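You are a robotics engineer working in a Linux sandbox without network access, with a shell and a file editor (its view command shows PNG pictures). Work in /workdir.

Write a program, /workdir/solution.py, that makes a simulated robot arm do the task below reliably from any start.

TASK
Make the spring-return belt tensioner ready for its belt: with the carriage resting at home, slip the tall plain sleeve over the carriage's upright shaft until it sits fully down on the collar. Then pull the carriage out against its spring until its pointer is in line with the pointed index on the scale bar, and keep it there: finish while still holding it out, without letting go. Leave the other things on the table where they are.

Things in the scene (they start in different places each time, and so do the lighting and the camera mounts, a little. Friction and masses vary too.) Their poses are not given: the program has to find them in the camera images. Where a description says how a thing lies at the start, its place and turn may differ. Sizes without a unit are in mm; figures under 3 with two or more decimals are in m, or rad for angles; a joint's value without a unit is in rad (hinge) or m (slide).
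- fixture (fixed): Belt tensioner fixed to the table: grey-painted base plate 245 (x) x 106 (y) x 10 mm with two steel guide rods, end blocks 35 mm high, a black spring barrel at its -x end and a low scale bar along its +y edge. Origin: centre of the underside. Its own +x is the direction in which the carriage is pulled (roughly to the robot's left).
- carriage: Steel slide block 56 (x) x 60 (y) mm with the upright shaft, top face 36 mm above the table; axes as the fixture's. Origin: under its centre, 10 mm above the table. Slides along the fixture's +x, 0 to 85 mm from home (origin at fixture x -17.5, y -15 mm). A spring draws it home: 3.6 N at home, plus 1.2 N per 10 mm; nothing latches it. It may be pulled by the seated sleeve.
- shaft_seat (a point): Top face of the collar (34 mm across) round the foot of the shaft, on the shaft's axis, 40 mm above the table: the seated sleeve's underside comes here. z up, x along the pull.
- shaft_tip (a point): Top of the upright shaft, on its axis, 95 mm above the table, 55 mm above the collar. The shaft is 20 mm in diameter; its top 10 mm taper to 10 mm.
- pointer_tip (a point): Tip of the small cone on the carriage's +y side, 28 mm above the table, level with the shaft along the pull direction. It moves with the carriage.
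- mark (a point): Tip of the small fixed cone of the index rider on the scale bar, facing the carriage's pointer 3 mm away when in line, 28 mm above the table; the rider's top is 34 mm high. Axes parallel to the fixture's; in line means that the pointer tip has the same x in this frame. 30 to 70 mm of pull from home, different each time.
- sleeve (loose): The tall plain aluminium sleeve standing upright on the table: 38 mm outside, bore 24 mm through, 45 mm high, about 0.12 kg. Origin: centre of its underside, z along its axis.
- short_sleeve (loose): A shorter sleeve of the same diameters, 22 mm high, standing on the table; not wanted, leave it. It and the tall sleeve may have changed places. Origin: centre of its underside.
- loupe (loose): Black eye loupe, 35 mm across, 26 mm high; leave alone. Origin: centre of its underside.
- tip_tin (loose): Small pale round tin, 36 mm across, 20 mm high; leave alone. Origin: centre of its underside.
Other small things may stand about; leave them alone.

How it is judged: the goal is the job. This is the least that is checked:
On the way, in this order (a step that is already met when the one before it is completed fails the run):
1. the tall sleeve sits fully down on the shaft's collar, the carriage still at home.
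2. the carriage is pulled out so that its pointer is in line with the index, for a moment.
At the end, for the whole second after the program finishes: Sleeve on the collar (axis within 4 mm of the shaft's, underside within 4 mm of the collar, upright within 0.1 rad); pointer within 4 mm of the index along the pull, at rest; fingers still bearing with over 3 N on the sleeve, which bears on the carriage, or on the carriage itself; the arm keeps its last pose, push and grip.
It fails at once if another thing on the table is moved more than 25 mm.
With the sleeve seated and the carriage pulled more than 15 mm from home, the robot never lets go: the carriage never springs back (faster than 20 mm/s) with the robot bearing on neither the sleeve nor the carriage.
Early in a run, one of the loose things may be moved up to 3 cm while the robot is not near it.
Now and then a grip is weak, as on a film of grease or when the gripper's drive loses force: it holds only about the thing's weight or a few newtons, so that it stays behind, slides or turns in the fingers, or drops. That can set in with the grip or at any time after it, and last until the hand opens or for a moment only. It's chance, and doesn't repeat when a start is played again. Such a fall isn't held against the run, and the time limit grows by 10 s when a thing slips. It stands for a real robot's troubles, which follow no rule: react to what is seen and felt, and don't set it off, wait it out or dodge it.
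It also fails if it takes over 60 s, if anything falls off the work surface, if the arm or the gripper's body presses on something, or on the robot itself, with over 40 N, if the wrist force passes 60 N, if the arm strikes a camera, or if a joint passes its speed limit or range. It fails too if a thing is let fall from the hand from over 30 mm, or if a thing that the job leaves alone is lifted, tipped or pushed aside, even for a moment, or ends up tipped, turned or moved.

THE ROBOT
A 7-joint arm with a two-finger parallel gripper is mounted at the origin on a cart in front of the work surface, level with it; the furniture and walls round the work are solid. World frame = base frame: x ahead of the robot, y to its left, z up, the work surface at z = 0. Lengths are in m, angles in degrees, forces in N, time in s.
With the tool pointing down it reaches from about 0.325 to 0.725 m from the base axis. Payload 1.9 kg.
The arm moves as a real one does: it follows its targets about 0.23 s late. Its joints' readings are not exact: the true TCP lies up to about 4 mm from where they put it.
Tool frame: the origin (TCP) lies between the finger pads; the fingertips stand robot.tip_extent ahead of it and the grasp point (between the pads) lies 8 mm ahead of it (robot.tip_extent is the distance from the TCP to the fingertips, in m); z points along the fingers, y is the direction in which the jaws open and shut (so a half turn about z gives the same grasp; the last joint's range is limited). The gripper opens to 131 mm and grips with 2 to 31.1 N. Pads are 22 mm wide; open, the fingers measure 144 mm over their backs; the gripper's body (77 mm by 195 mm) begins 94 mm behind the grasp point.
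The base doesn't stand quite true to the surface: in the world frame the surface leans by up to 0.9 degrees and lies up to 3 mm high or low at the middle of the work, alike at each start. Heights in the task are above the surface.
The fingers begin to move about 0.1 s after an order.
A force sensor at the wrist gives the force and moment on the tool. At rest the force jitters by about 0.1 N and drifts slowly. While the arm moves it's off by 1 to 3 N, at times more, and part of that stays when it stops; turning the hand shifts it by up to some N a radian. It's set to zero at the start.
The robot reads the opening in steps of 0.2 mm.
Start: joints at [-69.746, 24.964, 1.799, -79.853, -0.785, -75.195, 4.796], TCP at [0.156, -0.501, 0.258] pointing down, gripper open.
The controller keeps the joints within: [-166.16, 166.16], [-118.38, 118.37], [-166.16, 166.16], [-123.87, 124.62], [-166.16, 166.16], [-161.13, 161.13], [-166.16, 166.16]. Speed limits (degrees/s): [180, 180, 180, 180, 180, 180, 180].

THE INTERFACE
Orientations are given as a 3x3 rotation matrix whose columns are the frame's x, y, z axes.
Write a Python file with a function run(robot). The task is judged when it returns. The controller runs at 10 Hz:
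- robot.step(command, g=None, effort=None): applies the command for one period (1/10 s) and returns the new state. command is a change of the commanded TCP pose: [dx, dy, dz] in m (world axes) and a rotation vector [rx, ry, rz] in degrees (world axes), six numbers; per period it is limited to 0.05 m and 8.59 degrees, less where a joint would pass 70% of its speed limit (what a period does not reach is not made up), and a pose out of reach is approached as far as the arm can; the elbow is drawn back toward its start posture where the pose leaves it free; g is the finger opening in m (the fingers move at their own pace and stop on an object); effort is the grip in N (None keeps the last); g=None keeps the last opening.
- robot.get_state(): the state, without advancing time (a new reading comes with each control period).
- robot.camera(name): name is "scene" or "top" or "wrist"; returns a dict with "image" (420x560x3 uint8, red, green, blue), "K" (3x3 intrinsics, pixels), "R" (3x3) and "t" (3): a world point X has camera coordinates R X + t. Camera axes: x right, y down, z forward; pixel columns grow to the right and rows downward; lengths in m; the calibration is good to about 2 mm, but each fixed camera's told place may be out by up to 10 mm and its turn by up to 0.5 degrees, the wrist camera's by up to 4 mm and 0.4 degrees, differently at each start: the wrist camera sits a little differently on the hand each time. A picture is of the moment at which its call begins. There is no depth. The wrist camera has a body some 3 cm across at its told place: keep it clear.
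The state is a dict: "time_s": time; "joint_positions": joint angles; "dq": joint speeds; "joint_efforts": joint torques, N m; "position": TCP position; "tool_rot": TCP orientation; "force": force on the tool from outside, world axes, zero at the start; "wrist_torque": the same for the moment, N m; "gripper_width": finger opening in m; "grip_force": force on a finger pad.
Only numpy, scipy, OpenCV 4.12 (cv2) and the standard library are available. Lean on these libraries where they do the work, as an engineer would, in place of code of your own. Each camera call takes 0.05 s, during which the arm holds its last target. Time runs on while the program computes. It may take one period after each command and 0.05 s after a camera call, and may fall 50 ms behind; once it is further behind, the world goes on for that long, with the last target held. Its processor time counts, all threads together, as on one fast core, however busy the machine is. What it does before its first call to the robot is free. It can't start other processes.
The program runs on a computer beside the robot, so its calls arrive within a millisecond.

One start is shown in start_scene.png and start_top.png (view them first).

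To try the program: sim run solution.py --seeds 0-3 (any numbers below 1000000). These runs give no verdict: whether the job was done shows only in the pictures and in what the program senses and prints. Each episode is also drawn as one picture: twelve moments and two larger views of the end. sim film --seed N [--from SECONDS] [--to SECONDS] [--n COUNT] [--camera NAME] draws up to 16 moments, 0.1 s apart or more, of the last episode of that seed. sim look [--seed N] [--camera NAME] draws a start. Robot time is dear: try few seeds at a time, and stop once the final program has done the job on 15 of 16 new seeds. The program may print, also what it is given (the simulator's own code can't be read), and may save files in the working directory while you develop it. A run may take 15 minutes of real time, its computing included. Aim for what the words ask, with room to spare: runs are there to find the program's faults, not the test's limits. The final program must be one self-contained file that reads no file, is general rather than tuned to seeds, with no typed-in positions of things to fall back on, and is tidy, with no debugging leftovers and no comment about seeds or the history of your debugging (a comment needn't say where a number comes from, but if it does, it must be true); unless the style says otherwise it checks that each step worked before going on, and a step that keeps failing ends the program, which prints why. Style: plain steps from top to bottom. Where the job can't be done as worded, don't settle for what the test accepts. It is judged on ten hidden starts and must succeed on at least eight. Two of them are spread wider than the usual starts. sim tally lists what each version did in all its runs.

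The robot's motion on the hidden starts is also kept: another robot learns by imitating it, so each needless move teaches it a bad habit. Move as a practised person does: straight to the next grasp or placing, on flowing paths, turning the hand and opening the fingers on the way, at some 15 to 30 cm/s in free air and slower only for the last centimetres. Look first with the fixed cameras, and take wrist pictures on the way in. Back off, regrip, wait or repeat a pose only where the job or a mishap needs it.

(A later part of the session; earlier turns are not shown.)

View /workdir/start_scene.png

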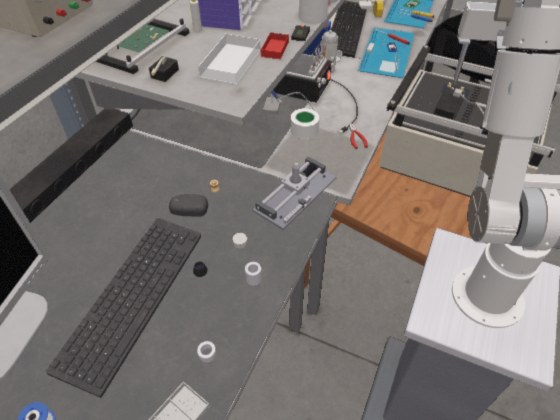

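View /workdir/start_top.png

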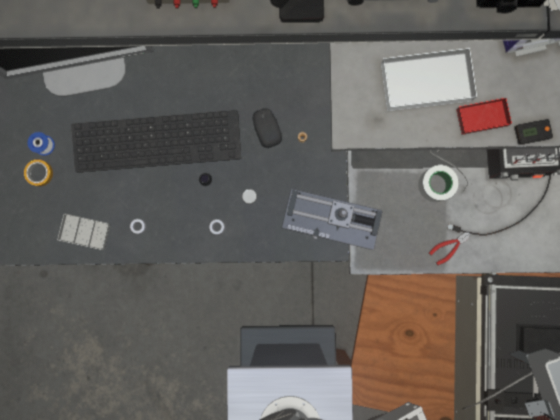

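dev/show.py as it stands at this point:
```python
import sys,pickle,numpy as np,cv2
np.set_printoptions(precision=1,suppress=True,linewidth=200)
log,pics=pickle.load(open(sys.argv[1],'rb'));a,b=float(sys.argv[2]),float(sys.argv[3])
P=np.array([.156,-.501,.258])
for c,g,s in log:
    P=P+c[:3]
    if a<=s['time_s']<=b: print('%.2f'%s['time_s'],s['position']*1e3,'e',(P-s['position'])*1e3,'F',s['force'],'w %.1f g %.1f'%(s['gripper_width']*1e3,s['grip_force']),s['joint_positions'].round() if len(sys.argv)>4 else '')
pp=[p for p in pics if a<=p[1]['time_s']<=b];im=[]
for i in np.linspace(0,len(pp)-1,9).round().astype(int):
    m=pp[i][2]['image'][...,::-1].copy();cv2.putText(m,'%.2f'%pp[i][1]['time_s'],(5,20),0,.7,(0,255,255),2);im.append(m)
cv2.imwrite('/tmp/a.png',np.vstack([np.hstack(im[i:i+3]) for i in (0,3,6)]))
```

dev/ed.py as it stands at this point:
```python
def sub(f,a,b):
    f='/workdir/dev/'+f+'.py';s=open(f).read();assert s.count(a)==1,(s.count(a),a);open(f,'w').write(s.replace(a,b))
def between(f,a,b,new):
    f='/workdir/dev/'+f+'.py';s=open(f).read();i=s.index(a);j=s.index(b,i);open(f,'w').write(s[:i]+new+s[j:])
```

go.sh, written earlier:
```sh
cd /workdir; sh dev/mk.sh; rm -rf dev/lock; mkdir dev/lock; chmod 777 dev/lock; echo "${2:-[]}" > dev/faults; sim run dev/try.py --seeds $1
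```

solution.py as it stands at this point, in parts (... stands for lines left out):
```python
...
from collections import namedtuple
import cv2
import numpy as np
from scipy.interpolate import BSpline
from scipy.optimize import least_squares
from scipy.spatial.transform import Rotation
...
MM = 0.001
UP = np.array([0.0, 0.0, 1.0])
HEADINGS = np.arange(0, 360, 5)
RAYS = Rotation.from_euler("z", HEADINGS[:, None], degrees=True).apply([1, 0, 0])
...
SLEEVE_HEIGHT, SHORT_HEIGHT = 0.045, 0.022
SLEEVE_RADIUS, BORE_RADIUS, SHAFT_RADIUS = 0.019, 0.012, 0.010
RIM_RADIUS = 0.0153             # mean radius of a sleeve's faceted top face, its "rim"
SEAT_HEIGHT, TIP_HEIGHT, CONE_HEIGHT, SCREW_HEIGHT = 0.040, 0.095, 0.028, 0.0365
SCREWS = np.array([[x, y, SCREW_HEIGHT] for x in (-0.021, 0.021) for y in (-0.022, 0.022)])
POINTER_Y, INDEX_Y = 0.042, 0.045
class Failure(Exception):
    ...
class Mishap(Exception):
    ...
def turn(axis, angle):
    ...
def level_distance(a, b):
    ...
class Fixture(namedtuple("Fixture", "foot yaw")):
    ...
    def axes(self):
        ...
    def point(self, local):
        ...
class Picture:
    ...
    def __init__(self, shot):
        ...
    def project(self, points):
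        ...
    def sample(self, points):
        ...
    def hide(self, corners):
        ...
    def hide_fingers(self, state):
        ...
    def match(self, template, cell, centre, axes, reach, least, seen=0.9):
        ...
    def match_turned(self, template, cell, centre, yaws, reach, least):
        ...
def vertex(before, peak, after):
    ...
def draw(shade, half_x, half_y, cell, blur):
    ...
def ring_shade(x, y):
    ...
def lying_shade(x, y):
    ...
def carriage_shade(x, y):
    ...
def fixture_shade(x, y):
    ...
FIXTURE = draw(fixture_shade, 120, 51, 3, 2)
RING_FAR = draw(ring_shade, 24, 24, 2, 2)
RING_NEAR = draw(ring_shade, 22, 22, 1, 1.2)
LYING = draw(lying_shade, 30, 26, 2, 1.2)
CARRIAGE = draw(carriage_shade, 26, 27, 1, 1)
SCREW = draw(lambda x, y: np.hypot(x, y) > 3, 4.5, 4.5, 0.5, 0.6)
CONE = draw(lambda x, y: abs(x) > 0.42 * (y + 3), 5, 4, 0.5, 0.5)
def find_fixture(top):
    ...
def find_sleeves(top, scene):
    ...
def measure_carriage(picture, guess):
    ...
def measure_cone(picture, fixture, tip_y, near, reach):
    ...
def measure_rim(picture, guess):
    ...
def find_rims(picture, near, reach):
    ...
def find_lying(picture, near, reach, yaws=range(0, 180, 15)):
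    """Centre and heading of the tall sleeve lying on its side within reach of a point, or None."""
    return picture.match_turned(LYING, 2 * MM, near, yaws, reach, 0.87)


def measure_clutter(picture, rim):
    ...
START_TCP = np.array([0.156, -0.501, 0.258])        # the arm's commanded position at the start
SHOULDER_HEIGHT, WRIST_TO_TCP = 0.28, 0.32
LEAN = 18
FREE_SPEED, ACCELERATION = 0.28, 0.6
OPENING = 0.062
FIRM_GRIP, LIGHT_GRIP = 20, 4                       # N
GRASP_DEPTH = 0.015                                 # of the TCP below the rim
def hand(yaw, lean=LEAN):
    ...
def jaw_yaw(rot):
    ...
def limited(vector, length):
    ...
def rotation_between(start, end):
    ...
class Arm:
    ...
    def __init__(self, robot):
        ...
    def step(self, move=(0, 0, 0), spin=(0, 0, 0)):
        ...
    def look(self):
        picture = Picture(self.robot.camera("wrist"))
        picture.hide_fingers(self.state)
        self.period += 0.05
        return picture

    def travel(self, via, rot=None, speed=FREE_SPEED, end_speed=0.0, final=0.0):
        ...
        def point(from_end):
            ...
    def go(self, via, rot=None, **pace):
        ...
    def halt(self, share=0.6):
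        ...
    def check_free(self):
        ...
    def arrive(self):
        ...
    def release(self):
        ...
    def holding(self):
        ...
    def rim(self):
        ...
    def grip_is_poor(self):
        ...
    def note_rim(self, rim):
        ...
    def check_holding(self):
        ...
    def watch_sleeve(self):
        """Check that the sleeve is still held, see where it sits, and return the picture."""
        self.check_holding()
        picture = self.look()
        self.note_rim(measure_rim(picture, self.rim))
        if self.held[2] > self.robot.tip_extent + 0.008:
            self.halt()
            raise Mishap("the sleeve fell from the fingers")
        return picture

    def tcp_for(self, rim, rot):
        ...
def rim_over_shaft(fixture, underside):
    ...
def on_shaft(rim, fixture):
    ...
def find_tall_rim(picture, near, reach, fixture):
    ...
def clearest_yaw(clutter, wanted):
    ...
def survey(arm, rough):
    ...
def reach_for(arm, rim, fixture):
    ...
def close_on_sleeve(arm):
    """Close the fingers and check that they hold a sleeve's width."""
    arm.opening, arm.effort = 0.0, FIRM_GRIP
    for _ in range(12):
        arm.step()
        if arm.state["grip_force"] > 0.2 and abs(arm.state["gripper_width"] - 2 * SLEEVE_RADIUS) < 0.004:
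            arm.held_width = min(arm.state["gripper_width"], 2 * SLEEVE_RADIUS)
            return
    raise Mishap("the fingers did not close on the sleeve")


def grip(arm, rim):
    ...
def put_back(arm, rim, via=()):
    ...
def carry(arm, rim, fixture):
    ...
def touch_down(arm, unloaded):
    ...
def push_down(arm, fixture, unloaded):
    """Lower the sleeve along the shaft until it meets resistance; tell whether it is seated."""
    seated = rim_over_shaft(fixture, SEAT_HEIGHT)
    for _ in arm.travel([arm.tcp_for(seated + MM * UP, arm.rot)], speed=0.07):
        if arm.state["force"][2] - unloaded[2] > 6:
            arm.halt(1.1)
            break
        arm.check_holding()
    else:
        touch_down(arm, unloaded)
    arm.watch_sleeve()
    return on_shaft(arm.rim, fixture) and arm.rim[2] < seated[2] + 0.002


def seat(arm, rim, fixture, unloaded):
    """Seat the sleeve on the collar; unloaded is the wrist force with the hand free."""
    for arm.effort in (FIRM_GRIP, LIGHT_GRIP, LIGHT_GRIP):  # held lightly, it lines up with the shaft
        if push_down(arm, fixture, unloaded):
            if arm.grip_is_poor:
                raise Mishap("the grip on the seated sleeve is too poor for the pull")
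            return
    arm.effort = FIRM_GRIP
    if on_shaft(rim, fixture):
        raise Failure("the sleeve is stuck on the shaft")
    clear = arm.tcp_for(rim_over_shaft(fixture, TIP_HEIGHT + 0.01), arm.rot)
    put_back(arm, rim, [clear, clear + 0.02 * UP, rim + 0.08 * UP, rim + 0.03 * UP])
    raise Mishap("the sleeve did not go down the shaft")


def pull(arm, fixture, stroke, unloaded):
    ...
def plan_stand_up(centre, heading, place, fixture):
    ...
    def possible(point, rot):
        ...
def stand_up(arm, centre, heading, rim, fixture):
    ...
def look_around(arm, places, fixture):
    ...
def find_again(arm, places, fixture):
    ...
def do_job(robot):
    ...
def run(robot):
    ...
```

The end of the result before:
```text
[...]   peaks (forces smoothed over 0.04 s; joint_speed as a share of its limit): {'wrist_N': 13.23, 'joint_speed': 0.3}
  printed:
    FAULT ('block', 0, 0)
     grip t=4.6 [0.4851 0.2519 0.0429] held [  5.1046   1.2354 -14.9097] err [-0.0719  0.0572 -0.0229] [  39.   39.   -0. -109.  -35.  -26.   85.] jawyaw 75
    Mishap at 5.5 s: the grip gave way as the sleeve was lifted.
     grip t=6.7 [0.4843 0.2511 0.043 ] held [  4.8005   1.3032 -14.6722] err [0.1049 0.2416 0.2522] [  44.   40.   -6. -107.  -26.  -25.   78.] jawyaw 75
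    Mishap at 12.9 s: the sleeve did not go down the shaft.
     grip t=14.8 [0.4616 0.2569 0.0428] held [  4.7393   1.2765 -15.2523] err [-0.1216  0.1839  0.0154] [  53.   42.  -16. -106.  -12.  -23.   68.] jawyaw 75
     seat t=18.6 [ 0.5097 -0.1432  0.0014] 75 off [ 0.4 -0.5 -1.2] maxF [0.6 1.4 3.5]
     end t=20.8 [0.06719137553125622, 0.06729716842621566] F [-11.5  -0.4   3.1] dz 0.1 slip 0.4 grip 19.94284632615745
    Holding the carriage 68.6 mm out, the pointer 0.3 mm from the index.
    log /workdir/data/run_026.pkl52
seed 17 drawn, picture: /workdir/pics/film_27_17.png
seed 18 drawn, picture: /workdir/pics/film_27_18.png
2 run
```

```bash
cd /workdir; python3 dev/show.py data/run_023* 4.6 7; echo; python3 dev/show.py data/run_026* 4.5 5.9; echo; python3 dev/show.py data/run_026* 8.8 14.8; cp /tmp/a.png /tmp/b.png; echo; python3 dev/show.py data/run_024* 6.9 9.2
cat > dev/t5.py <<'E'
import sys,pickle,glob;sys.path.insert(0,'.')
from solution import *
np.set_printoptions(precision=4,suppress=True)
for fn in sys.argv[1:]:
    log,pics=pickle.load(open(fn,'rb'));f=find_fixture(Picture(pics[0][2]));print(fn,f)
    for n,s,k in pics[2:]:
        p=Picture(k);p.hide_fingers(s);m=measure_carriage(p,f)
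        if m: print('%.2f'%s['time_s'],m.foot,'%.2f'%m.yaw,measure_cone(p,m,INDEX_Y,.05,.035),measure_cone(p,m,POINTER_Y,0,.01))
E
python3 dev/t5.py data/run_025* data/run_023*
```

View /tmp/b.png

```text
4.61 [495.4 233.3  28. ] e [ 0.   0.2 -0.2] F [ 0.2 -0.1  0.1] w 48.7 g 0.0 
4.71 [495.5 233.4  27.9] e [-0.   0.1  0. ] F [ 0.  -0.   0.9] w 38.0 g 20.0 
4.86 [495.5 233.5  27.9] e [ 0.   0.1 13.5] F [ 0.8 -0.4  0.5] w 37.6 g 19.3 
5.01 [495.  232.7  34.1] e [ 0.4  0.8 34.3] F [ 0.5  0.2 -1. ] w 36.5 g 3.4 
5.16 [496.4 233.1  53.5] e [-1.2 -0.  -5.7] F [ 0.9 -0.2  1.9] w 36.3 g 3.3 
5.26 [497.2 233.7  56.1] e [ -1.5  -0.5 -14.2] F [ 0.6 -0.2  1.2] w 36.3 g 3.3 
5.41 [495.7 233.5  46.6] e [ 1.8 -0.1  5.5] F [ 0.3  0.4 -0.3] w 36.3 g 3.3 
5.56 [495.9 232.9  47.1] e [0.9 0.8 0.5] F [0.6 0.6 0.3] w 36.3 g 3.3 
5.71 [496.6 232.8  48.2] e [ 0.2  0.8 -0.6] F [0.5 0.2 0.2] w 36.3 g 3.3 
5.81 [496.9 233.1  47.9] e [-0.1  0.6 -0.3] F [0.4 0.  0. ] w 49.6 g 0.0 
5.91 [496.8 233.2  47.4] e [0.  0.4 0.1] F [0.3 0.  0.4] w 60.3 g 0.0 
6.06 [497.  233.4  47.1] e [ -1.8  -0.1 -12.1] F [0.2 0.5 0.3] w 61.9 g 0.0 
6.21 [496.5 233.8  40.4] e [ -2.2  -0.7 -12.2] F [-0.1  0.2 -0.2] w 62.0 g 0.0 
6.36 [494.9 233.2  32.2] e [-0.5 -0.1 -4.1] F [0.5 0.2 0.2] w 62.0 g 0.0 
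6.51 [494.4 233.   28.9] e [-0.1  0.1 -0.8] F [0.4 0.1 0.1] w 62.0 g 0.0 
6.61 [494.  232.6  28. ] e [0.3 0.5 0.1] F [ 0.3  0.1 -0. ] w 62.0 g 0.0 
6.71 [494.  232.5  27.7] e [0.3 0.6 0.4] F [0.4 0.2 0.1] w 48.7 g 0.0 
6.81 [494.2 232.8  27.7] e [0.1 0.3 0.4] F [0.4 0.4 0.4] w 36.3 g 20.0 
6.96 [494.2 232.8  27.8] e [ 0.1  0.3 13.8] F [ 0.8  0.2 -0.3] w 36.3 g 20.0 

4.53 [484.9 251.7  27.7] e [ 0.1  0.2 -0.2] F [-0.1 -0.6  0. ] w 48.7 g 0.0 
4.63 [485.1 251.8  27.6] e [-0.1  0.1 -0. ] F [ 0.1 -0.2  0.2] w 37.0 g 20.0 
4.78 [485.1 251.8  27.6] e [-0.1  0.1 13.5] F [ 0.2 -0.5  0.2] w 36.3 g 22.0 
4.93 [484.7 250.8  33.8] e [ 0.3  1.2 34.3] F [ 0.5 -0.3 -0.4] w 36.5 g 2.8 
5.08 [486.  251.7  53.4] e [-1.2 -0.5 -5.8] F [ 0.2 -0.5  0.7] w 36.3 g 2.8 
5.18 [486.8 252.8  56. ] e [ -1.5  -0.8 -14.4] F [ 0.2 -0.1  1.1] w 36.3 g 2.8 
5.33 [485.1 251.7  46.3] e [1.7 0.7 5.3] F [ 0.1 -0.2 -0.2] w 36.5 g 2.8 
5.48 [485.5 251.2  46.8] e [0.8 1.8 0.5] F [ 0.1 -0.5 -0.1] w 36.5 g 2.8 
5.63 [486.1 251.9  47.9] e [ 0.1  1.1 -0.6] F [-0.2 -0.6 -0.5] w 36.5 g 2.8 
5.73 [486.3 252.6  47.6] e [-0.1  0.4 -0.3] F [ 0.2 -0.7 -0. ] w 49.6 g 0.0 
5.83 [486.2 252.7  47.2] e [0.  0.3 0.1] F [ 0.2 -0.5  0.1] w 60.3 g 0.0 

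8.93 [ 520.3 -138.1  138.9] e [ 0.8 -3.9 -9.1] F [ 0.1 -0.5 -1.4] w 36.3 g 20.0 
9.08 [ 521.5 -139.8  132.3] e [ -0.3  -2.2 -13. ] F [ 0.3 -0.6 -0.4] w 36.3 g 20.0 
9.18 [ 522.  -141.4  127.8] e [ -0.8  -0.6 -15.5] F [ 0.2 -0.5 -1.2] w 36.3 g 20.0 
9.28 [ 524.8 -143.3  124.4] e [ -3.5   1.3 -19.1] F [-1.6  0.5 11.9] w 36.3 g 20.0 
9.38 [ 528.3 -144.3  120.5] e [-3.2  0.9  5.8] F [ 0.9 -0.8 13.1] w 36.3 g 20.0 
9.53 [ 523.  -143.4  117.7] e [ 1.4  0.2 -1.9] F [-0.5 -0.7 -0.6] w 36.5 g 4.0 
9.63 [ 523.8 -143.   118.3] e [ 0.1  0.1 -9.4] F [ 0.3 -0.4 -0.2] w 36.5 g 4.0 
9.73 [ 525.6 -144.3  116.3] e [ -2.3   1.6 -14.4] F [-0.1 -1.1  2.3] w 36.5 g 4.0 
9.83 [ 524.5 -144.4  110. ] e [ -1.7   1.9 -15.1] F [-0.6 -1.6  1.6] w 36.5 g 4.0 
9.93 [ 522.3 -144.5  102.5] e [  0.1   2.3 -14.6] F [-2.9 -1.4  6.6] w 36.5 g 4.0 
10.03 [ 523.9 -145.    97.6] e [-1.7  0.2  6.4] F [-0.8 -2.9  6.2] w 36.5 g 4.0 
10.18 [ 523.3 -144.5   97.3] e [-1.3  0.8 -3.8] F [ 2.1 -3.8 -1.5] w 36.5 g 4.0 
10.28 [ 523.2 -144.5   97.6] e [ -1.5   1.4 -11.1] F [ 1.3 -3.1 -0.3] w 36.5 g 4.0 
10.38 [ 523.2 -144.8   95. ] e [ -1.7   2.3 -14.8] F [-2.2 -1.7  7.2] w 36.3 g 4.0 
10.48 [ 523.1 -144.7   89.4] e [ 0.2 -0.3  7. ] F [-0.5 -2.9  6. ] w 36.3 g 4.0 
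10.63 [ 522.4 -144.4   89.5] e [ 0.3  0.4 20.4] F [ 2.5 -3.4 -2.1] w 36.1 g 20.0 
10.78 [ 522.1 -143.2  100.9] e [-0.6  1.1 36. ] F [ 1.2 -1.2 -1. ] w 36.1 g 20.0 
10.93 [ 520.9 -141.1  120.3] e [-2.4 28.1 30.8] F [ 1.2 -1.1 -1.1] w 36.1 g 20.0 
11.08 [ 519.7 -124.6  138.8] e [-5.  53.4 10.9] F [ 1.2 -0.6 -0.3] w 36.1 g 20.0 
11.23 [517.3 -92.2 146.4] e [-6.5 62.7  0.6] F [ 0.2  0.8 -0.9] w 36.1 g 20.0 
11.38 [513.2 -53.1 146.7] e [-6.4 65.2 -2.8] F [ 0.1 -0.4  0.3] w 36.1 g 20.0 
11.53 [509.5 -12.2 145.3] e [-6.6 66.  -5. ] F [ 0.5  0.7 -0.6] w 36.1 g 20.0 
11.68 [505.5  29.2 142.2] e [-6.5 66.3 -5.9] F [ 0.6  0.4 -0.8] w 36.1 g 20.0 
11.83 [500.8  70.4 138. ] e [-5.8 66.6 -6.4] F [-0.4  1.  -1.2] w 36.1 g 20.0 
11.98 [496.9 111.8 133.8] e [-5.8 66.6 -8.2] F [ 0.7  0.3 -0.4] w 36.1 g 20.0 
12.13 [492.9 153.  128.4] e [ -5.6  66.3 -11.5] F [ 0.   0.1 -1.2] w 36.1 g 20.0 
12.28 [488.9 194.  121. ] e [ -4.6  57.1 -22. ] F [-1.  -0.2 -1.1] w 36.1 g 20.0 
12.43 [485.  229.9 107.5] e [ -0.6  21.6 -39.1] F [-0.8  1.4 -0.8] w 36.1 g 20.0 
12.58 [482.5 246.4  84. ] e [  2.2   5.6 -36.6] F [-0.6 -1.6 -2.7] w 36.1 g 20.0 
12.73 [482.5 251.9  61. ] e [  2.4   0.4 -25.1] F [-0.2 -0.7 -1.4] w 36.1 g 20.0 
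12.88 [483.6 252.6  44.7] e [  1.3  -0.  -14.6] F [ 1.1 -1.4 -1.6] w 36.1 g 20.0 
13.03 [484.5 252.4  35.1] e [ 0.5  0.1 -5. ] F [ 0.  -0.6 -1.3] w 36.1 g 20.0 
13.13 [485.2 252.5  32.6] e [-0.3  0.  -2.5] F [ 0.  -0.4 -0. ] w 49.4 g 0.0 
13.23 [485.3 252.4  31.2] e [-0.3  0.1 -1.1] F [ 0.3 -0.9  0.1] w 60.3 g 0.0 
13.38 [485.  252.3  30.3] e [-0.   0.2 13.3] F [-0.  -0.4 -0.5] w 61.9 g 0.0 
13.53 [484.3 251.4  36.5] e [-2.8  2.1 33.6] F [ 1.1 -0.4 -0.2] w 62.0 g 0.0 
13.68 [483.7 252.3  56.4] e [-19.    4.2  39.5] F [ 1.  -0.1  0.6] w 62.0 g 0.0 
13.83 [475.1 256.7  80.8] e [-13.6   0.6 -14.8] F [-0.1 -0.4  1.2] w 62.0 g 0.0 
13.98 [465.7 256.9  75. ] e [ -4.4   0.5 -29.6] F [-0.6 -1.  -0.1] w 62.0 g 0.0 
14.13 [462.2 256.9  56.2] e [ -1.   -0.  -23.5] F [-0.5 -1.  -0.5] w 62.0 g 0.0 
14.28 [461.4 256.5  40.8] e [  0.    0.4 -13.4] F [-0.1 -0.6 -0.4] w 62.0 g 0.0 
14.43 [461.5 256.4  31.8] e [-0.   0.4 -4.4] F [-0.1 -0.6  0. ] w 62.0 g 0.0 
14.53 [461.5 256.5  29.2] e [-0.   0.3 -1.7] F [ 0.2 -0.7 -0. ] w 62.0 g 0.0 
14.63 [461.7 256.6  28.1] e [-0.2  0.2 -0.7] F [-0.1 -0.1  0.1] w 62.0 g 0.0 
14.73 [461.6 256.6  27.6] e [-0.2  0.2 -0.2] F [ 0.  -0.7 -0.4] w 48.7 g 0.0 

6.96 [571.1 -76.  130. ] e [-0.1 -0.8 -2. ] F [-0.8 -0.4 -0.7] w 38.2 g 20.0 
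7.06 [571.  -76.7 128.6] e [ 0.1 -0.1 -6.6] F [-0.8  0.1 -0.5] w 38.2 g 20.0 
7.16 [571.7 -76.8 126.5] e [ -0.6   0.  -11.5] F [-0.5  0.3 -0.5] w 38.2 g 20.0 
7.26 [571.5 -76.9 121.5] e [ -0.4   0.1 -13.5] F [-0.5  0.1 -0.5] w 38.2 g 20.0 
7.36 [571.8 -77.  115.7] e [ -0.7   0.2 -14.6] F [0.1 0.5 0. ] w 42.3 g 0.0 
7.46 [571.5 -76.9 108.8] e [ -0.4   0.1 -14.8] F [-0.4  0.2 -0.2] w 42.9 g 0.0 
7.56 [573.1 -76.8 104.6] e [ -1.9  -0.  -17.6] F [-8.2  2.8 18. ] w 33.1 g 19.5 
7.66 [573.4 -76.8 104.3] e [-0.1  0.1  2.1] F [-20.3   7.6  41.8] w 32.7 g 29.2 
7.76 [573.3 -76.8 104.4] e [ 0.  -0.   0.7] F [-15.8   5.4  31.2] w 32.7 g 23.8 
7.86 [573.2 -76.8 104.9] e [ 0.2 -0.   0.3] F [-9.2  3.4 18.4] w 32.3 g 16.7 
7.96 [574.6 -78.1 104.3] e [-1.2  1.3  0.8] F [ 0.9 -0.6  0.8] w 45.7 g 0.0 
8.06 [572.7 -76.5 103. ] e [ 0.6 -0.3  2.1] F [-0.5  0.5 -0. ] w 59.6 g 0.0 
8.21 [573.2 -77.1 103.9] e [ -1.1   0.8 -12.2] F [-0.6  0.1  0.2] w 61.9 g 0.0 
8.36 [573.1 -76.7  97.3] e [ -2.5   0.9 -19.5] F [ 0.1 -0.1 -0.8] w 62.0 g 0.0 
8.51 [571.4 -76.2  84.9] e [ -1.4   0.6 -14.8] F [-0.7  0.4  0.1] w 62.0 g 0.0 
8.66 [570.4 -75.9  75. ] e [-0.4  0.3 -5.9] F [-0.1  0.4 -0.3] w 62.0 g 0.0 
8.81 [570.2 -75.9  70.7] e [-0.2  0.3 -1.6] F [-0.3  0.3 -0.1] w 62.0 g 0.0 
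8.91 [570.2 -75.9  69.7] e [-0.2  0.3 -0.6] F [-0.3  0.2  0.1] w 62.0 g 0.0 
9.01 [569.9 -75.9  69.1] e [0.  0.3 0. ] F [-0.2  0.4 -0.1] w 48.7 g 0.0 
9.11 [569.7 -75.9  68.8] e [0.3 0.3 0.3] F [-0.6  0.7  0.9] w 36.3 g 20.0 
data/run_025.pkl289 Fixture(foot=array([ 0.5298, -0.176 ,  0.    ]), yaw=np.int64(85))
2.08 [ 0.5386 -0.185   0.0029] 84.58 0.03844363607838751 -4.565000534059026e-05
2.23 [ 0.5383 -0.1846  0.0029] 84.53 0.03840804398059843 -7.896290719507468e-05
2.38 [ 0.5379 -0.1844  0.0033] 84.54 0.03853351569548249 1.5060672536471962e-05
2.53 [ 0.5375 -0.1843  0.0036] 84.44 0.0384438451640308 -7.710181921721318e-05
2.68 [ 0.537  -0.1843  0.004 ] 84.48 0.03873314808309077 1.8715776503080476e-05
6.13 [ 0.5371 -0.1835  0.0041] 84.43 0.03864943011105058 -0.00010172014683483723
data/run_023.pkl383 Fixture(foot=array([ 0.5202, -0.2033,  0.    ]), yaw=np.int64(84))
1.91 [ 0.5225 -0.1948  0.0008] 84.09 0.054909979499876506 -2.1975312847780494e-06
2.06 [ 0.5221 -0.195   0.0014] 84.04 0.05472930733859539 -5.8078006841344166e-06
2.21 [ 0.5218 -0.1951  0.0014] 84.00 0.0548192294239998 1.3186413794765877e-05
2.36 [ 0.5215 -0.1953  0.0013] 83.97 0.05490888282656672 2.7181783691053644e-05
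2.51 [ 0.5211 -0.1953  0.0019] 83.95 0.05489851916581393 -2.5382243096840216e-05
2.66 [ 0.5208 -0.1955  0.0019] 83.93 0.05499348533106969 -4.5613359659903034e-05
8.46 [ 0.5211 -0.1952  0.0017] 83.89 0.05495570022985341 -6.96428418159539e-05
8.61 [ 0.5213 -0.195   0.0014] 83.96 None -3.4625027328766726e-05
```

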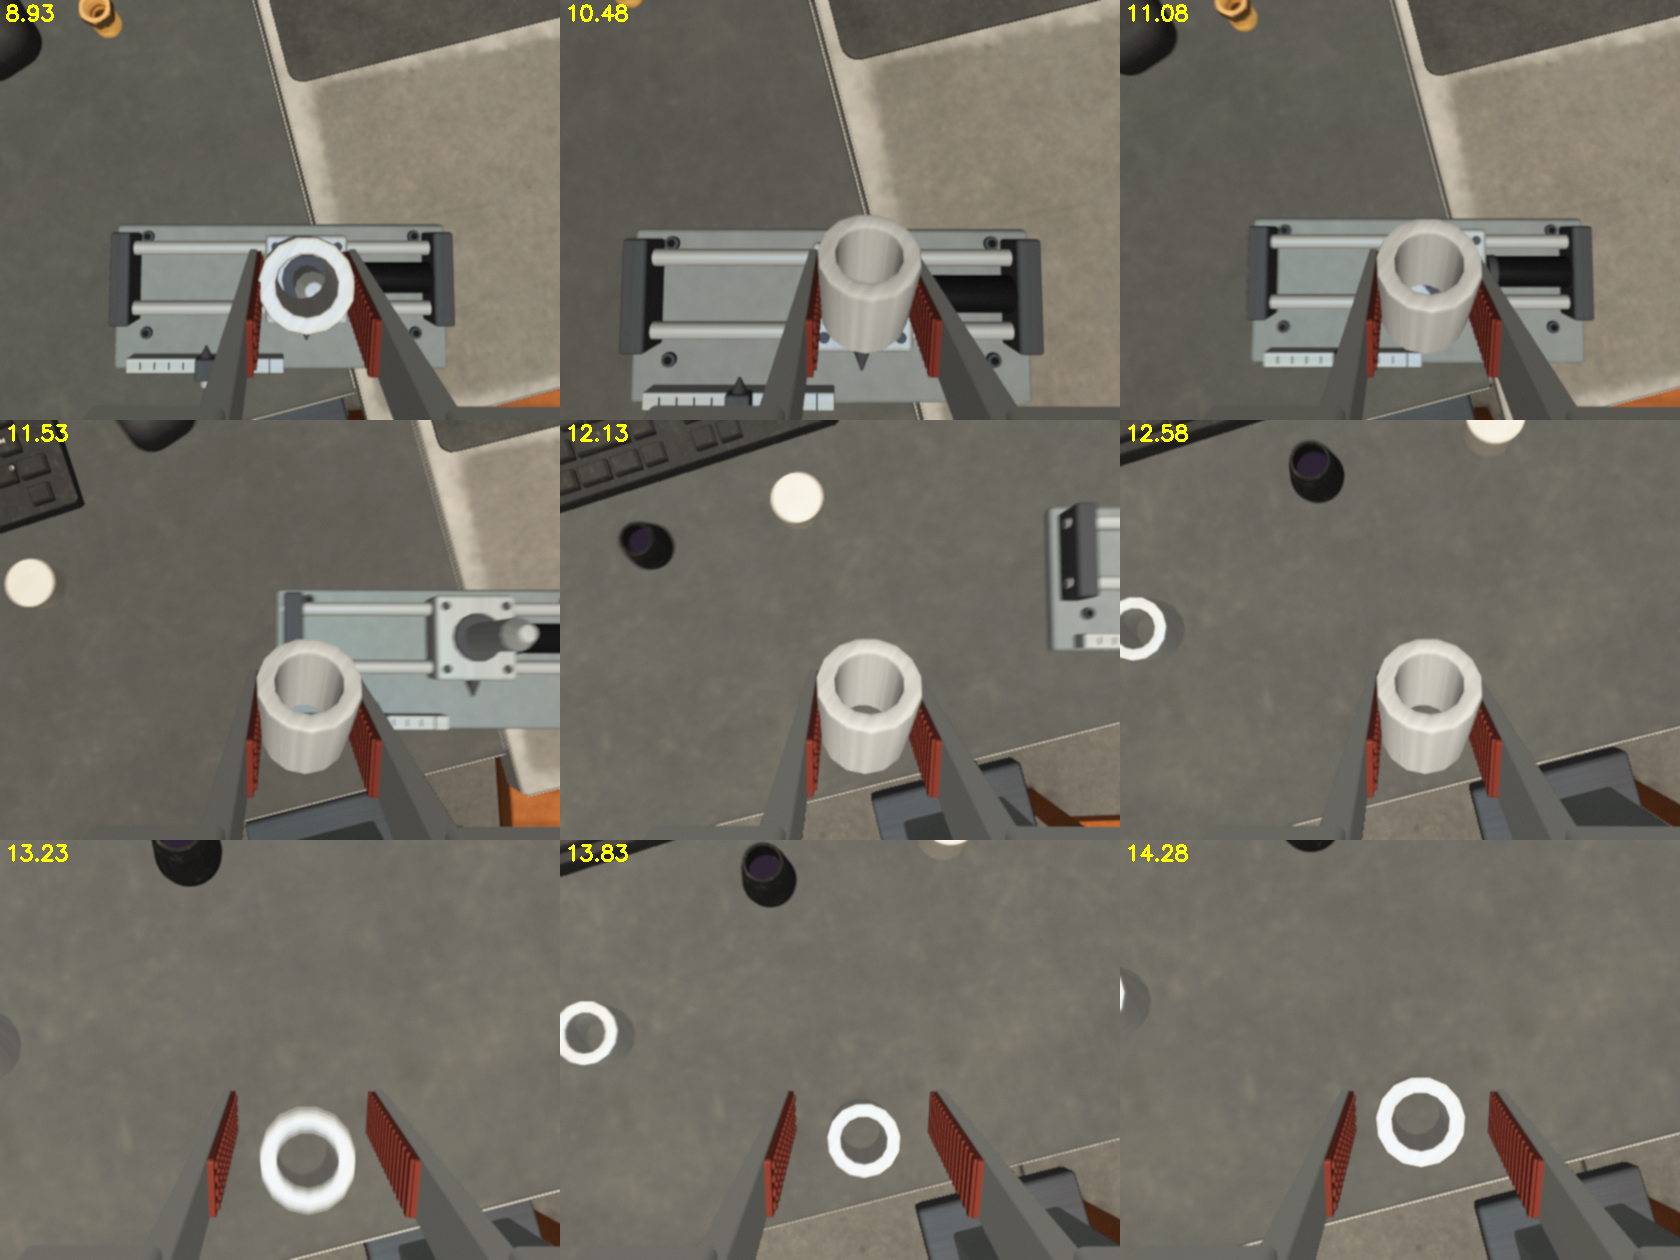

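```bash
cd /workdir/dev; python3 - <<'E'
from ed import *
between('steps','    for arm.effort in','    if on_shaft(rim, fixture):\n        raise Failure','''    seated = push_down(arm, fixture, unloaded)
    if not seated and arm.rim[2] < rim_over_shaft(fixture, TIP_HEIGHT - 0.012)[2]:
        arm.effort = LIGHT_GRIP                     # lets a jammed sleeve line up with the shaft
        seated = push_down(arm, fixture, unloaded)
    if seated and arm.grip_is_poor:
        raise Mishap("the grip on the seated sleeve is too poor for the pull")
    if seated:
        return
    arm.effort = FIRM_GRIP
''')
sub('steps','''            arm.halt(1.1)
            break
    else:
        touch_down(arm, unloaded)
    arm.watch_sleeve()
''','''            arm.halt(1.4)
            break
    else:
        touch_down(arm, unloaded)
    arm.watch_sleeve()
''') if 0 else sub('steps','arm.halt(1.1)','arm.halt(1.4)')
sub('steps','''shaft
        seated = push_down''','''shaft
        arm.step()
        seated = push_down''')
sub('motion','''is still held, see where it sits, and return the picture."""''','''is still held, and see where it sits in the hand."""''')
sub('motion','''        picture = self.look()
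        self.note_rim(measure_rim(picture, self.rim))''','''        self.note_rim(measure_rim(self.look(), self.rim))''')
sub('motion','''fingers")
        return picture
''','''fingers")
''')
E
sh go.sh 16 "[('drop',.9,.2)]"; sh go.sh 7 "[('drop',2.3,.2)]"; cat ../solution.py | sed -n '225,$p'; awk 'length>110' ../solution.py; python3 -m pyflakes ../solution.py
```

```text
seed 16: stopped at 9.77 s: the arm or the gripper's body pressed on something with over 40 N (arm wrist2 on mid_shelf_c0) (9.77 s, 0.07 s of it while the program computed)
  peaks (forces smoothed over 0.04 s; joint_speed as a share of its limit): {'wrist_N': 2.56, 'joint_speed': 0.37}
  printed:
    FAULT ('drop', 0.9, 0.2)
     grip t=4.7 [0.4956 0.2335 0.043 ] held [  4.8373  -0.0447 -14.4698] err [-0.0347  0.0807  0.0154] [  37.   38.   -2. -110.  -31.  -21.   70.] jawyaw 84
    Mishap at 6.3 s: the sleeve slipped out of the fingers.
    log /workdir/data/run_027.pkl629
seed 16 drawn, picture: /workdir/pics/film_28_16.png
1 run
seed 7: stopped at 13.72 s: the program stopped with an error, or used up its computing time (13.72 s, 0.07 s of it while the program computed)
  peaks (forces smoothed over 0.04 s; joint_speed as a share of its limit): {'wrist_N': 40.76, 'joint_speed': 0.29}
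  printed:
    Traceback (most recent call last):
      File "/workdir/dev/try.py", line 742, in run
        try: _run(r)
             ~~~~^^^
      File "/workdir/dev/try.py", line 713, in run
        do_job(robot)
        ~~~~~~^^^^^^^
      File "/workdir/dev/try.py", line 707, in do_job
        gap = pull(arm, fixture, stroke, unloaded)
      File "/workdir/dev/try.py", line 758, in pull
        print(' end t=%.1f'%t,[measure_cone(p,fixture,y,stroke,.01) for y in (POINTER_Y,INDEX_Y)],'F',((arm.state['force']-u)@fixture.axes).round(1),'dz %.1f slip %.1f'%((arm.state['position'][2]-z)*1e3,np.linalg.norm(arm.held-arm.first_held)*1e3),'grip',arm.state['grip_force']);return g
                               ~~~~~~~~~~~~^^^^^^^^^^^^^^^^^^^^^^^^
      File "/workdir/dev/try.py", line 212, in measure_cone
        hits = picture.match(CONE, MM / 2, centre, side * fixture.axes, (reach, 0.004), 0.75, seen=0.8)
               ^^^^^^^^^^^^^
    AttributeError: 'NoneType' object has no attribute 'match'
    FAULT ('drop', 2.3, 0.2)
     grip t=4.8 [0.5567 0.2459 0.0432] held [  4.7923  -0.4188 -14.3366] err [-0.0171  0.262  -0.0918] [ 32.  43.   2. -99. -29. -28.  67.] jawyaw 80
    Mishap at 7.8 s: the sleeve slipped out of the fingers.
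    Mishap at 8.5 s: the tall sleeve is not where it was expected.
     grip t=10.4 [ 0.571  -0.0752  0.0838] held [  5.1974  -0.3667 -14.6487] err [0.2321 0.2742 0.1704] [  -1.   35.   -2. -104.   -3.  -24.   10.] jawyaw 80
     seat t=11.2 [ 0.5712 -0.0765  0.0003] 80 off [ 0.7 -0.6 -1.2] maxF [1.1 0.4 3.5]
    log /workdir/data/run_028.pkl449
seed 7 drawn, picture: /workdir/pics/film_29_7.png
1 run
        for rise in (slope, -slope):
            at = rise[:, 1:-1].argmax(axis=1) + 1
            good = good & (rise[each, at] > 1.5)
            fine = vertex(rise[each, at - 1], rise[each, at], rise[each, at + 1])
            edges.append(radii[at] + np.clip(fine, -1, 1) * 0.25 * MM)
        good &= abs(edges[1] - edges[0] - (SLEEVE_RADIUS - BORE_RADIUS)) < 1.6 * MM
        middle = (edges[0] + edges[1]) / 2
        design = np.column_stack([RAYS[:, :2], np.ones(len(RAYS))])
        for limit in (1.0 * MM, 0.5 * MM, 0.5 * MM):
            if good.sum() < 0.45 * len(RAYS):
                return None
            circle = np.linalg.lstsq(design[good], middle[good], rcond=None)[0]
            good &= abs(design @ circle - middle) < limit
        centre = picture.eye + (centre + np.r_[circle[:2], 0] - picture.eye) * RIM_RADIUS / circle[2]
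    return centre


def find_rims(picture, near, reach):
    """Top-face centres of the upright sleeves within reach of a point."""
    hits = picture.match(RING_NEAR, MM, near, np.eye(3), (reach, reach), 0.5, seen=0.4)
    rims = [measure_rim(picture, point) for _, point in hits[:3]]
    return [rim for rim in rims if rim is not None]


def find_lying(picture, near, reach, yaws=range(0, 180, 15)):
    """Centre and heading of the tall sleeve lying on its side within reach of a point, or None."""
    return picture.match_turned(LYING, 2 * MM, near, yaws, reach, 0.87)


def measure_clutter(picture, rim):
    """Per heading and distance round a sleeve: where something stands, and where that was seen."""
    picture.hide(np.vstack([rim + 0.022 * RAYS, rim + 0.022 * RAYS - SLEEVE_HEIGHT * UP]))
    radii = np.arange(26, 48, 2)[:, None] * MM
    grey, clear = picture.sample(rim - (SLEEVE_HEIGHT - SHORT_HEIGHT) * UP + RAYS[:, None] * radii)
    table = np.median(grey[clear]) if clear.any() else 0
    return np.array([clear & (abs(grey - table) > 0.3 * table), clear], float)


# ---------------------------------------------------------------- moving

START_TCP = np.array([0.156, -0.501, 0.258])        # the arm's commanded position at the start
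SHOULDER_HEIGHT, WRIST_TO_TCP = 0.28, 0.32
LEAN = 18
FREE_SPEED, ACCELERATION = 0.28, 0.6
OPENING = 0.062
FIRM_GRIP, LIGHT_GRIP = 20, 4                       # N
GRASP_DEPTH = 0.015                                 # of the TCP below the rim


def hand(yaw, lean=LEAN):
    """Tool orientation with the jaws along the heading yaw, leaning back about the jaw axis."""
    return turn("z", yaw - 90) @ turn("y", -lean) @ turn("x", 180)


def jaw_yaw(rot):
    return np.degrees(np.arctan2(-rot[1, 1], -rot[0, 1]))


def limited(vector, length):
    return np.asarray(vector) / max(1, np.linalg.norm(vector) / length)


def rotation_between(start, end):
    return Rotation.from_matrix(end @ start.T).as_rotvec(degrees=True)


class Arm:
    """Keeps the commanded pose, moves it along smooth paths and keeps track of the held sleeve."""

    def __init__(self, robot):
        self.robot = robot
        self.state = robot.get_state()
        self.position = self.goal = START_TCP
        self.rot = self.goal_rot = hand(jaw_yaw(self.state["tool_rot"]), 0)
        self.velocity = np.zeros(3)
        self.period = 0.1                           # of the coming step, its pictures included
        self.opening, self.effort = None, FIRM_GRIP
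        self.held = self.first_held = None          # the held rim, in the tool frame
        self.held_width = None

    def step(self, move=(0, 0, 0), spin=(0, 0, 0)):
        move = limited(move, 0.049)
        self.state = self.robot.step(np.r_[move, spin], self.opening, self.effort)
        self.position = self.position + move
        self.rot = Rotation.from_rotvec(spin, degrees=True).as_matrix() @ self.rot
        self.velocity = move / self.period
        self.period = 0.1

    def look(self):
        picture = Picture(self.robot.camera("wrist"))
        picture.hide_fingers(self.state)
        self.period += 0.05
        return picture

    def travel(self, via, rot=None, speed=FREE_SPEED, end_speed=0.0, final=0.0):
        """Flow past the points via to the last of them, yielding the distance left at each step.

        The caller may change goal and goal_rot on the way. Such changes and the turn of the
        hand are worked in before the final stretch of the path.
        """
        pace = np.linalg.norm(self.velocity)
        points = np.array([self.position, self.position + 0.15 * self.velocity, *via])
        knots = np.r_[0, 0, np.linspace(0, 1, len(points) - 1), 1, 1]
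        path = BSpline(knots, points, 2)(np.linspace(0, 1, 200))
        along = np.r_[0, np.linalg.norm(np.diff(path, axis=0), axis=1).cumsum()]

        def point(from_end):
            return np.array([np.interp(along[-1] - from_end, along, axis) for axis in path.T])

        self.goal, self.goal_rot = points[-1], self.rot if rot is None else rot
        left, shift = max(along[-1], MM), np.zeros(3)
        while left > 0:
            braking = min(np.sqrt(end_speed ** 2 + ACCELERATION * left), end_speed + 0.025 + 3 * left)
            pace = min(pace + ACCELERATION * self.period, speed, braking)
            stride = min(pace * self.period, left)
            share = stride / max(left - final, stride)
            spin = share * rotation_between(self.rot, self.goal_rot)
            swerve = share * (self.goal - points[-1] - shift)
            swing = np.cross(self.position, point(left - stride) - point(left))[2]
            swing = np.degrees(swing / (self.position[:2] @ self.position[:2]))
            twist = np.linalg.norm(spin - 1.7 * swing * UP)         # about what the wrist must turn
            excess = max(1, np.linalg.norm(spin) / 7, twist / 10, np.linalg.norm(swerve) / 0.015)
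            left, shift = left - stride / excess, shift + swerve / excess
            self.step(point(left) + shift - self.position, spin / excess)
            yield left

    def go(self, via, rot=None, **pace):
        for _ in self.travel(via, rot, **pace):
            pass

    def halt(self, share=0.6):
        """Stop short by taking back a share of the lead that the target has on the arm."""
        self.step(limited(share * (self.state["position"] - self.position), 0.03))
        self.velocity = np.zeros(3)

    def check_free(self):
        if np.linalg.norm(self.state["force"]) > 12:
            self.halt(1.2)
            self.go([self.position + 0.03 * UP])
            raise Mishap("the hand ran into something")

    def arrive(self):
        """Let the hand catch up with its target, making up any motion the controller cut short."""
        goal, rot = self.position, self.rot
        for _ in range(3):
            for _ in range(6):
                self.check_free()
                if (np.linalg.norm(self.state["position"] - goal) < 0.004
                        and np.linalg.norm(rotation_between(self.state["tool_rot"], rot)) < 1.5):
                    return
                self.step()
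            self.position, self.rot = self.state["position"], self.state["tool_rot"]
            self.go([goal], rot)
        raise Failure("the arm cannot reach its target")

    def release(self):
        self.opening, self.effort = OPENING, FIRM_GRIP
        for _ in range(10):
            self.step()
            if self.state["gripper_width"] > OPENING - 0.005:
                return
        raise Failure("the fingers do not open")

    @property
    def holding(self):
        return self.state["gripper_width"] > self.held_width - 0.004

    @property
    def rim(self):
        return self.state["position"] + self.state["tool_rot"] @ self.held

    @property
    def grip_is_poor(self):
        slip = np.linalg.norm(self.held - self.first_held)
        return slip > 0.003 or self.state["grip_force"] < 0.7 * FIRM_GRIP

    def note_rim(self, rim):
        if rim is not None:
            self.held = (rim - self.state["position"]) @ self.state["tool_rot"]

    def check_holding(self):
        if not self.holding:
            self.halt()
            raise Mishap("the sleeve slipped out of the fingers")

    def watch_sleeve(self):
        """Check that the sleeve is still held, and see where it sits in the hand."""
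        self.check_holding()
        self.note_rim(measure_rim(self.look(), self.rim))
        if self.held[2] > self.robot.tip_extent + 0.008:
            self.halt()
            raise Mishap("the sleeve fell from the fingers")

    def tcp_for(self, rim, rot):
        """Where the TCP must be, turned to rot, for the held rim to be at rim."""
        return rim - rot @ self.held


# ---------------------------------------------------------------- the steps

def rim_over_shaft(fixture, underside):
    return fixture.foot + (underside + SLEEVE_HEIGHT) * UP


def on_shaft(rim, fixture):
    return level_distance(rim, fixture.foot) < SHAFT_RADIUS


def find_tall_rim(picture, near, reach, fixture):
    heights = fixture.foot[2] + np.array([(SLEEVE_HEIGHT + SHORT_HEIGHT) / 2, TIP_HEIGHT + SLEEVE_HEIGHT])
    return next((rim for rim in find_rims(picture, near, reach) if heights[0] < rim[2] < heights[1]), None)


def clearest_yaw(clutter, wanted):
    """The heading of the jaws closest to the wanted one that leaves room for both fingers."""
    blocked = (clutter[0] / np.maximum(clutter[1], 1)).sum(axis=1)
    turns = np.arange(-80, 81, 10)
    under_fingers = abs((HEADINGS - wanted - turns[:, None] + 90) % 180 - 90) < 25
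    return wanted + turns[np.argmin(under_fingers @ blocked + abs(turns) / 20)]


def survey(arm, rough):
    """Pass over the tensioner on the way to the sleeve; return its exact pose and the stroke."""
    poses, strokes = [], []
    for vantage in rough.point([[0.05, 0.06, 0.16], [0.0, 0.08, 0.16], [0.03, -0.02, 0.15]]):
        midway = (arm.position + vantage) / 2
        midway[:2] *= max(1, 0.46 / np.hypot(*midway[:2]))          # swing round the base
        for left in arm.travel([midway, vantage], hand(rough.yaw, LEAN / 2), end_speed=FREE_SPEED):
            picture = arm.look()
            fixture = measure_carriage(picture, rough)
            if fixture:
                poses.append([*fixture.foot, fixture.yaw])
                stroke = measure_cone(picture, fixture, INDEX_Y, 0.05, 0.035)
                if stroke is not None:
                    strokes.append(stroke)
            if strokes and left < 0.045:
                pose = np.median(poses[-3:], axis=0)
                return Fixture(pose[:3], pose[3]), float(np.median(strokes[-3:]))
    raise Failure("the wrist camera does not show the carriage and the index")


def reach_for(arm, rim, fixture):
    """Bring the open fingers round the tall sleeve, following it by eye; return its rim."""
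    grasp = rim - GRASP_DEPTH * UP
    via, yaw = [grasp], jaw_yaw(arm.rot)
    if level_distance(arm.position, grasp) > 0.010:
        height = max(grasp[2] + 0.07, arm.position[2] - 0.02)
        via, yaw = [np.r_[grasp[:2], height], grasp + 0.055 * UP, grasp], fixture.yaw
        if arm.position[2] < height:
            via.insert(0, np.r_[arm.position[:2], height])
    arm.opening, clutter, seen = OPENING, 0, False
    for left in arm.travel(via, hand(yaw), final=0.05):
        arm.check_free()
        picture = arm.look()
        found = find_tall_rim(picture, rim, 0.06, fixture)
        if found is not None:
            rim, seen = found, True
            arm.goal = rim - GRASP_DEPTH * UP
            if left > 0.08 and not on_shaft(rim, fixture):
                clutter = clutter + measure_clutter(picture, rim)
                arm.goal_rot = hand(clearest_yaw(clutter, fixture.yaw))
        if left < 0.05 and not seen:
            arm.halt()
            raise Mishap("the tall sleeve is not where it was expected")
    arm.arrive()
    return rim


def close_on_sleeve(arm):
    """Close the fingers and check that they hold a sleeve's width."""
    arm.opening, arm.effort = 0.0, FIRM_GRIP
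    for _ in range(12):
        arm.step()
        if arm.state["grip_force"] > 0.2 and abs(arm.state["gripper_width"] - 2 * SLEEVE_RADIUS) < 0.004:
            arm.held_width = min(arm.state["gripper_width"], 2 * SLEEVE_RADIUS)
            return
    raise Mishap("the fingers did not close on the sleeve")


def grip(arm, rim):
    """Grip the upright sleeve and see where it sits in the hand."""
    close_on_sleeve(arm)
    rims = find_rims(arm.look(), rim, 0.012)
    if not rims:
        raise Mishap("the sleeve is not upright between the fingers")
    arm.note_rim(rims[0])
    arm.first_held = arm.held


def put_back(arm, rim, via=()):
    """Lower the held sleeve onto the place where it stood."""
    for _ in arm.travel([*via, arm.tcp_for(rim + MM * UP, arm.rot)]):
        arm.watch_sleeve()
        arm.goal = arm.tcp_for(rim + MM * UP, arm.rot)


def carry(arm, rim, fixture):
    """Carry the sleeve from its place, rim, to just above the shaft's tip."""
    rot = hand(fixture.yaw)
    hover = rim_over_shaft(fixture, TIP_HEIGHT + 0.003)
    end = arm.tcp_for(hover, rot)
    via = [arm.position + 0.04 * UP, arm.position + 0.08 * UP, end + 0.028 * UP, end + 0.016 * UP, end]
    for _ in arm.travel(via, end_speed=0.03, final=0.04):
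        arm.watch_sleeve()
        if arm.grip_is_poor and level_distance(arm.rim, rim) < 0.02:
            arm.halt()
            put_back(arm, rim)
            raise Mishap("the grip gave way as the sleeve was lifted")
        arm.goal = arm.tcp_for(hover, rot)
        if arm.position[2] > rim[2] + 0.015:
            arm.goal_rot = rot
    if level_distance(arm.rim, hover) > 0.005:
        arm.arrive()


def touch_down(arm, unloaded):
    """Creep down until the hand is stopped by what it holds."""
    for _ in range(18):
        before = arm.state["position"][2]
        arm.step(-0.7 * MM * UP)
        push = arm.state["force"][2] - unloaded[2]
        if push > 6 or (push > 2 and before - arm.state["position"][2] < 0.6 * MM):
            return


def push_down(arm, fixture, unloaded):
    """Lower the sleeve along the shaft until it meets resistance; tell whether it is seated."""
    seated = rim_over_shaft(fixture, SEAT_HEIGHT)
    for _ in arm.travel([arm.tcp_for(seated + MM * UP, arm.rot)], speed=0.07):
        if arm.state["force"][2] - unloaded[2] > 6:
            arm.halt(1.4)
            break
        arm.check_holding()
    else:
        touch_down(arm, unloaded)
    arm.watch_sleeve()
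    return on_shaft(arm.rim, fixture) and arm.rim[2] < seated[2] + 0.002


def seat(arm, rim, fixture, unloaded):
    """Seat the sleeve on the collar; unloaded is the wrist force with the hand free."""
    seated = push_down(arm, fixture, unloaded)
    if not seated and arm.rim[2] < rim_over_shaft(fixture, TIP_HEIGHT - 0.012)[2]:
        arm.effort = LIGHT_GRIP                     # lets a jammed sleeve line up with the shaft
        arm.step()
        seated = push_down(arm, fixture, unloaded)
    if seated and arm.grip_is_poor:
        raise Mishap("the grip on the seated sleeve is too poor for the pull")
    if seated:
        return
    arm.effort = FIRM_GRIP
    if on_shaft(rim, fixture):
        raise Failure("the sleeve is stuck on the shaft")
    clear = arm.tcp_for(rim_over_shaft(fixture, TIP_HEIGHT + 0.01), arm.rot)
    put_back(arm, rim, [clear, clear + 0.02 * UP, rim + 0.08 * UP, rim + 0.03 * UP])
    raise Mishap("the sleeve did not go down the shaft")


def pull(arm, fixture, stroke, unloaded):
    """Draw the carriage out until the camera shows the pointer at rest in line with the index."""
    along = fixture.axes[:, 0]
    home = arm.state["position"] @ along + BORE_RADIUS - SHAFT_RADIUS
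    level = arm.state["position"][2]
    stride = under_way = 0.0                        # under_way: commanded, not yet followed
    steady = 0
    for _ in range(80):
        picture = arm.look()
        slack = (arm.state["gripper_width"] - arm.held_width) / 2
        pulled = arm.state["position"] @ along - slack - home
        pointer = measure_cone(picture, fixture, POINTER_Y, pulled, 0.010)
        index = measure_cone(picture, fixture, INDEX_Y, stroke, 0.008)
        seen = pointer is not None and index is not None
        gap = index - pointer if seen else stroke - pulled
        home += gap - (stroke - pulled)
        load = arm.state["force"] - unloaded
        steady = steady + 1 if max(abs(gap), abs(under_way)) < 0.7 * MM else 0
        if steady >= 2 and seen and load @ along < -3:
            return gap
        if not arm.holding:
            raise Failure("the fingers lost the sleeve during the pull")
        stride = np.clip(0.65 * (gap - 0.9 * under_way), -0.010, min(max(stride, 0) + 0.007, 0.015))
        under_way = 0.4 * under_way + stride
        # Keep the sleeve pressed on the collar with about 3 N.
        height = np.clip(arm.position[2] + 0.04 * MM * (load[2] - 3), level - 0.003, level + MM)
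        arm.step(stride * along + (height - arm.position[2]) * UP)
    raise Failure("the pointer was not seen to come to rest at the index")


def plan_stand_up(centre, heading, place, fixture):
    """Hand orientations, a quarter turn apart, to pick up a lying sleeve and stand it at place."""
    def possible(point, rot):
        wrist = point - WRIST_TO_TCP * rot[:, 2]
        return (0.39 < np.linalg.norm(wrist - SHOULDER_HEIGHT * UP) < 0.76
                and np.cross(rot[:, 1], point)[2] > -0.15           # within the last joint's range
                and level_distance(point - 0.12 * rot[:, 2], fixture.foot) > 0.12)

    plans = [(abs(swing) + abs(abs(lean) - 45), hand(yaw, lean), hand(yaw + swing, lean - 90 * np.sign(lean)))
             for yaw in (heading - 90, heading + 90) for lean in (-45, 45, -32, 32)
             for swing in range(-120, 121, 30)]
    for _, pick, put in sorted(plans, key=lambda plan: plan[0]):
        if possible(centre, pick) and possible(place, put):
            return pick, put
    raise Failure("the fallen sleeve lies where the hand cannot stand it up")


def stand_up(arm, centre, heading, rim, fixture):
    """Pick up the fallen sleeve and stand it where it first stood, with its top face at rim."""
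    place = rim - SLEEVE_HEIGHT / 2 * UP
    pick, put = plan_stand_up(centre, heading, place, fixture)
    arm.opening = 0.1
    arm.go([centre + 0.12 * UP], hand(jaw_yaw(pick), 0))
    lying = find_lying(arm.look(), centre, 0.05, heading + np.arange(-20, 21, 2))
    if not lying:
        raise Mishap("the fallen sleeve has moved")
    centre, pick = lying[0], turn("z", lying[1] - heading) @ pick

    grasp, stand = centre - 0.009 * pick[:, 2], place - 0.009 * put[:, 2] + 0.003 * UP
    arm.opening = OPENING
    for _ in arm.travel([grasp + 0.06 * UP, grasp], pick, speed=0.15, final=0.05):
        arm.check_free()
    arm.arrive()
    close_on_sleeve(arm)

    arm.go([grasp + 0.05 * UP], end_speed=0.1)
    for _ in arm.travel([grasp + 0.13 * UP, stand + 0.12 * UP, stand + 0.06 * UP, stand], put, final=0.06):
        arm.check_holding()
    arm.arrive()
    touch_down(arm, arm.state["force"])
    arm.release()
    arm.go([rim + 0.03 * UP], hand(jaw_yaw(put)))


def look_around(arm, places, fixture):
    """Yield wrist pictures, first from where the hand is, then on a tour above the places."""
    yield arm.look()
    arm.opening = 0.13
    for place in [arm.position, *places]:
        for _ in arm.travel([np.r_[place[:2], 0.2]], hand(fixture.yaw, LEAN / 2)):
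            yield arm.look()


def find_again(arm, places, fixture):
    """After a mishap, find the tall sleeve and stand it up if it has fallen; return its rim."""
    arm.release()
    for picture in look_around(arm, [*places, fixture.foot], fixture):
        below = np.r_[arm.state["position"][:2], (fixture.foot[2] + places[0][2] - SLEEVE_HEIGHT) / 2]
        for height in (SLEEVE_HEIGHT, SEAT_HEIGHT + SLEEVE_HEIGHT):
            rim = find_tall_rim(picture, below + height * UP, 0.2, fixture)
            if rim is not None:
                return rim
        lying = find_lying(picture, below + SLEEVE_RADIUS * UP, 0.18)
        if lying:
            stand_up(arm, *lying, places[0], fixture)
            return places[0]
    raise Failure("the tall sleeve cannot be found")


def do_job(robot):
    arm = Arm(robot)
    top, scene = Picture(robot.camera("top")), Picture(robot.camera("scene"))
    rough = find_fixture(top)
    places = find_sleeves(top, scene)
    fixture, stroke = survey(arm, rough)

    for attempt in range(5):
        try:
            if attempt == 0:
                rim = places[0] = reach_for(arm, places[0], fixture)
            else:
                rim = reach_for(arm, find_again(arm, places, fixture), fixture)
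            unloaded = arm.state["force"]
            grip(arm, rim)
            if not on_shaft(rim, fixture):
                carry(arm, rim, fixture)
                unloaded = arm.state["force"]
            seat(arm, rim, fixture, unloaded)
            break
        except Mishap as mishap:
            print(f"Mishap at {arm.state['time_s']:.1f} s: {mishap}.")
    else:
        raise Failure("the sleeve could not be seated in five tries")

    gap = pull(arm, fixture, stroke, unloaded)
    print(f"Holding the carriage {stroke / MM:.1f} mm out, the pointer {abs(gap) / MM:.1f} mm from the index.")


def run(robot):
    try:
        do_job(robot)
    except Failure as failure:
        print(f"Stopped: {failure}.")
    print(f"Holding the carriage {stroke / MM:.1f} mm out, the pointer {abs(gap) / MM:.1f} mm from the index.")
```

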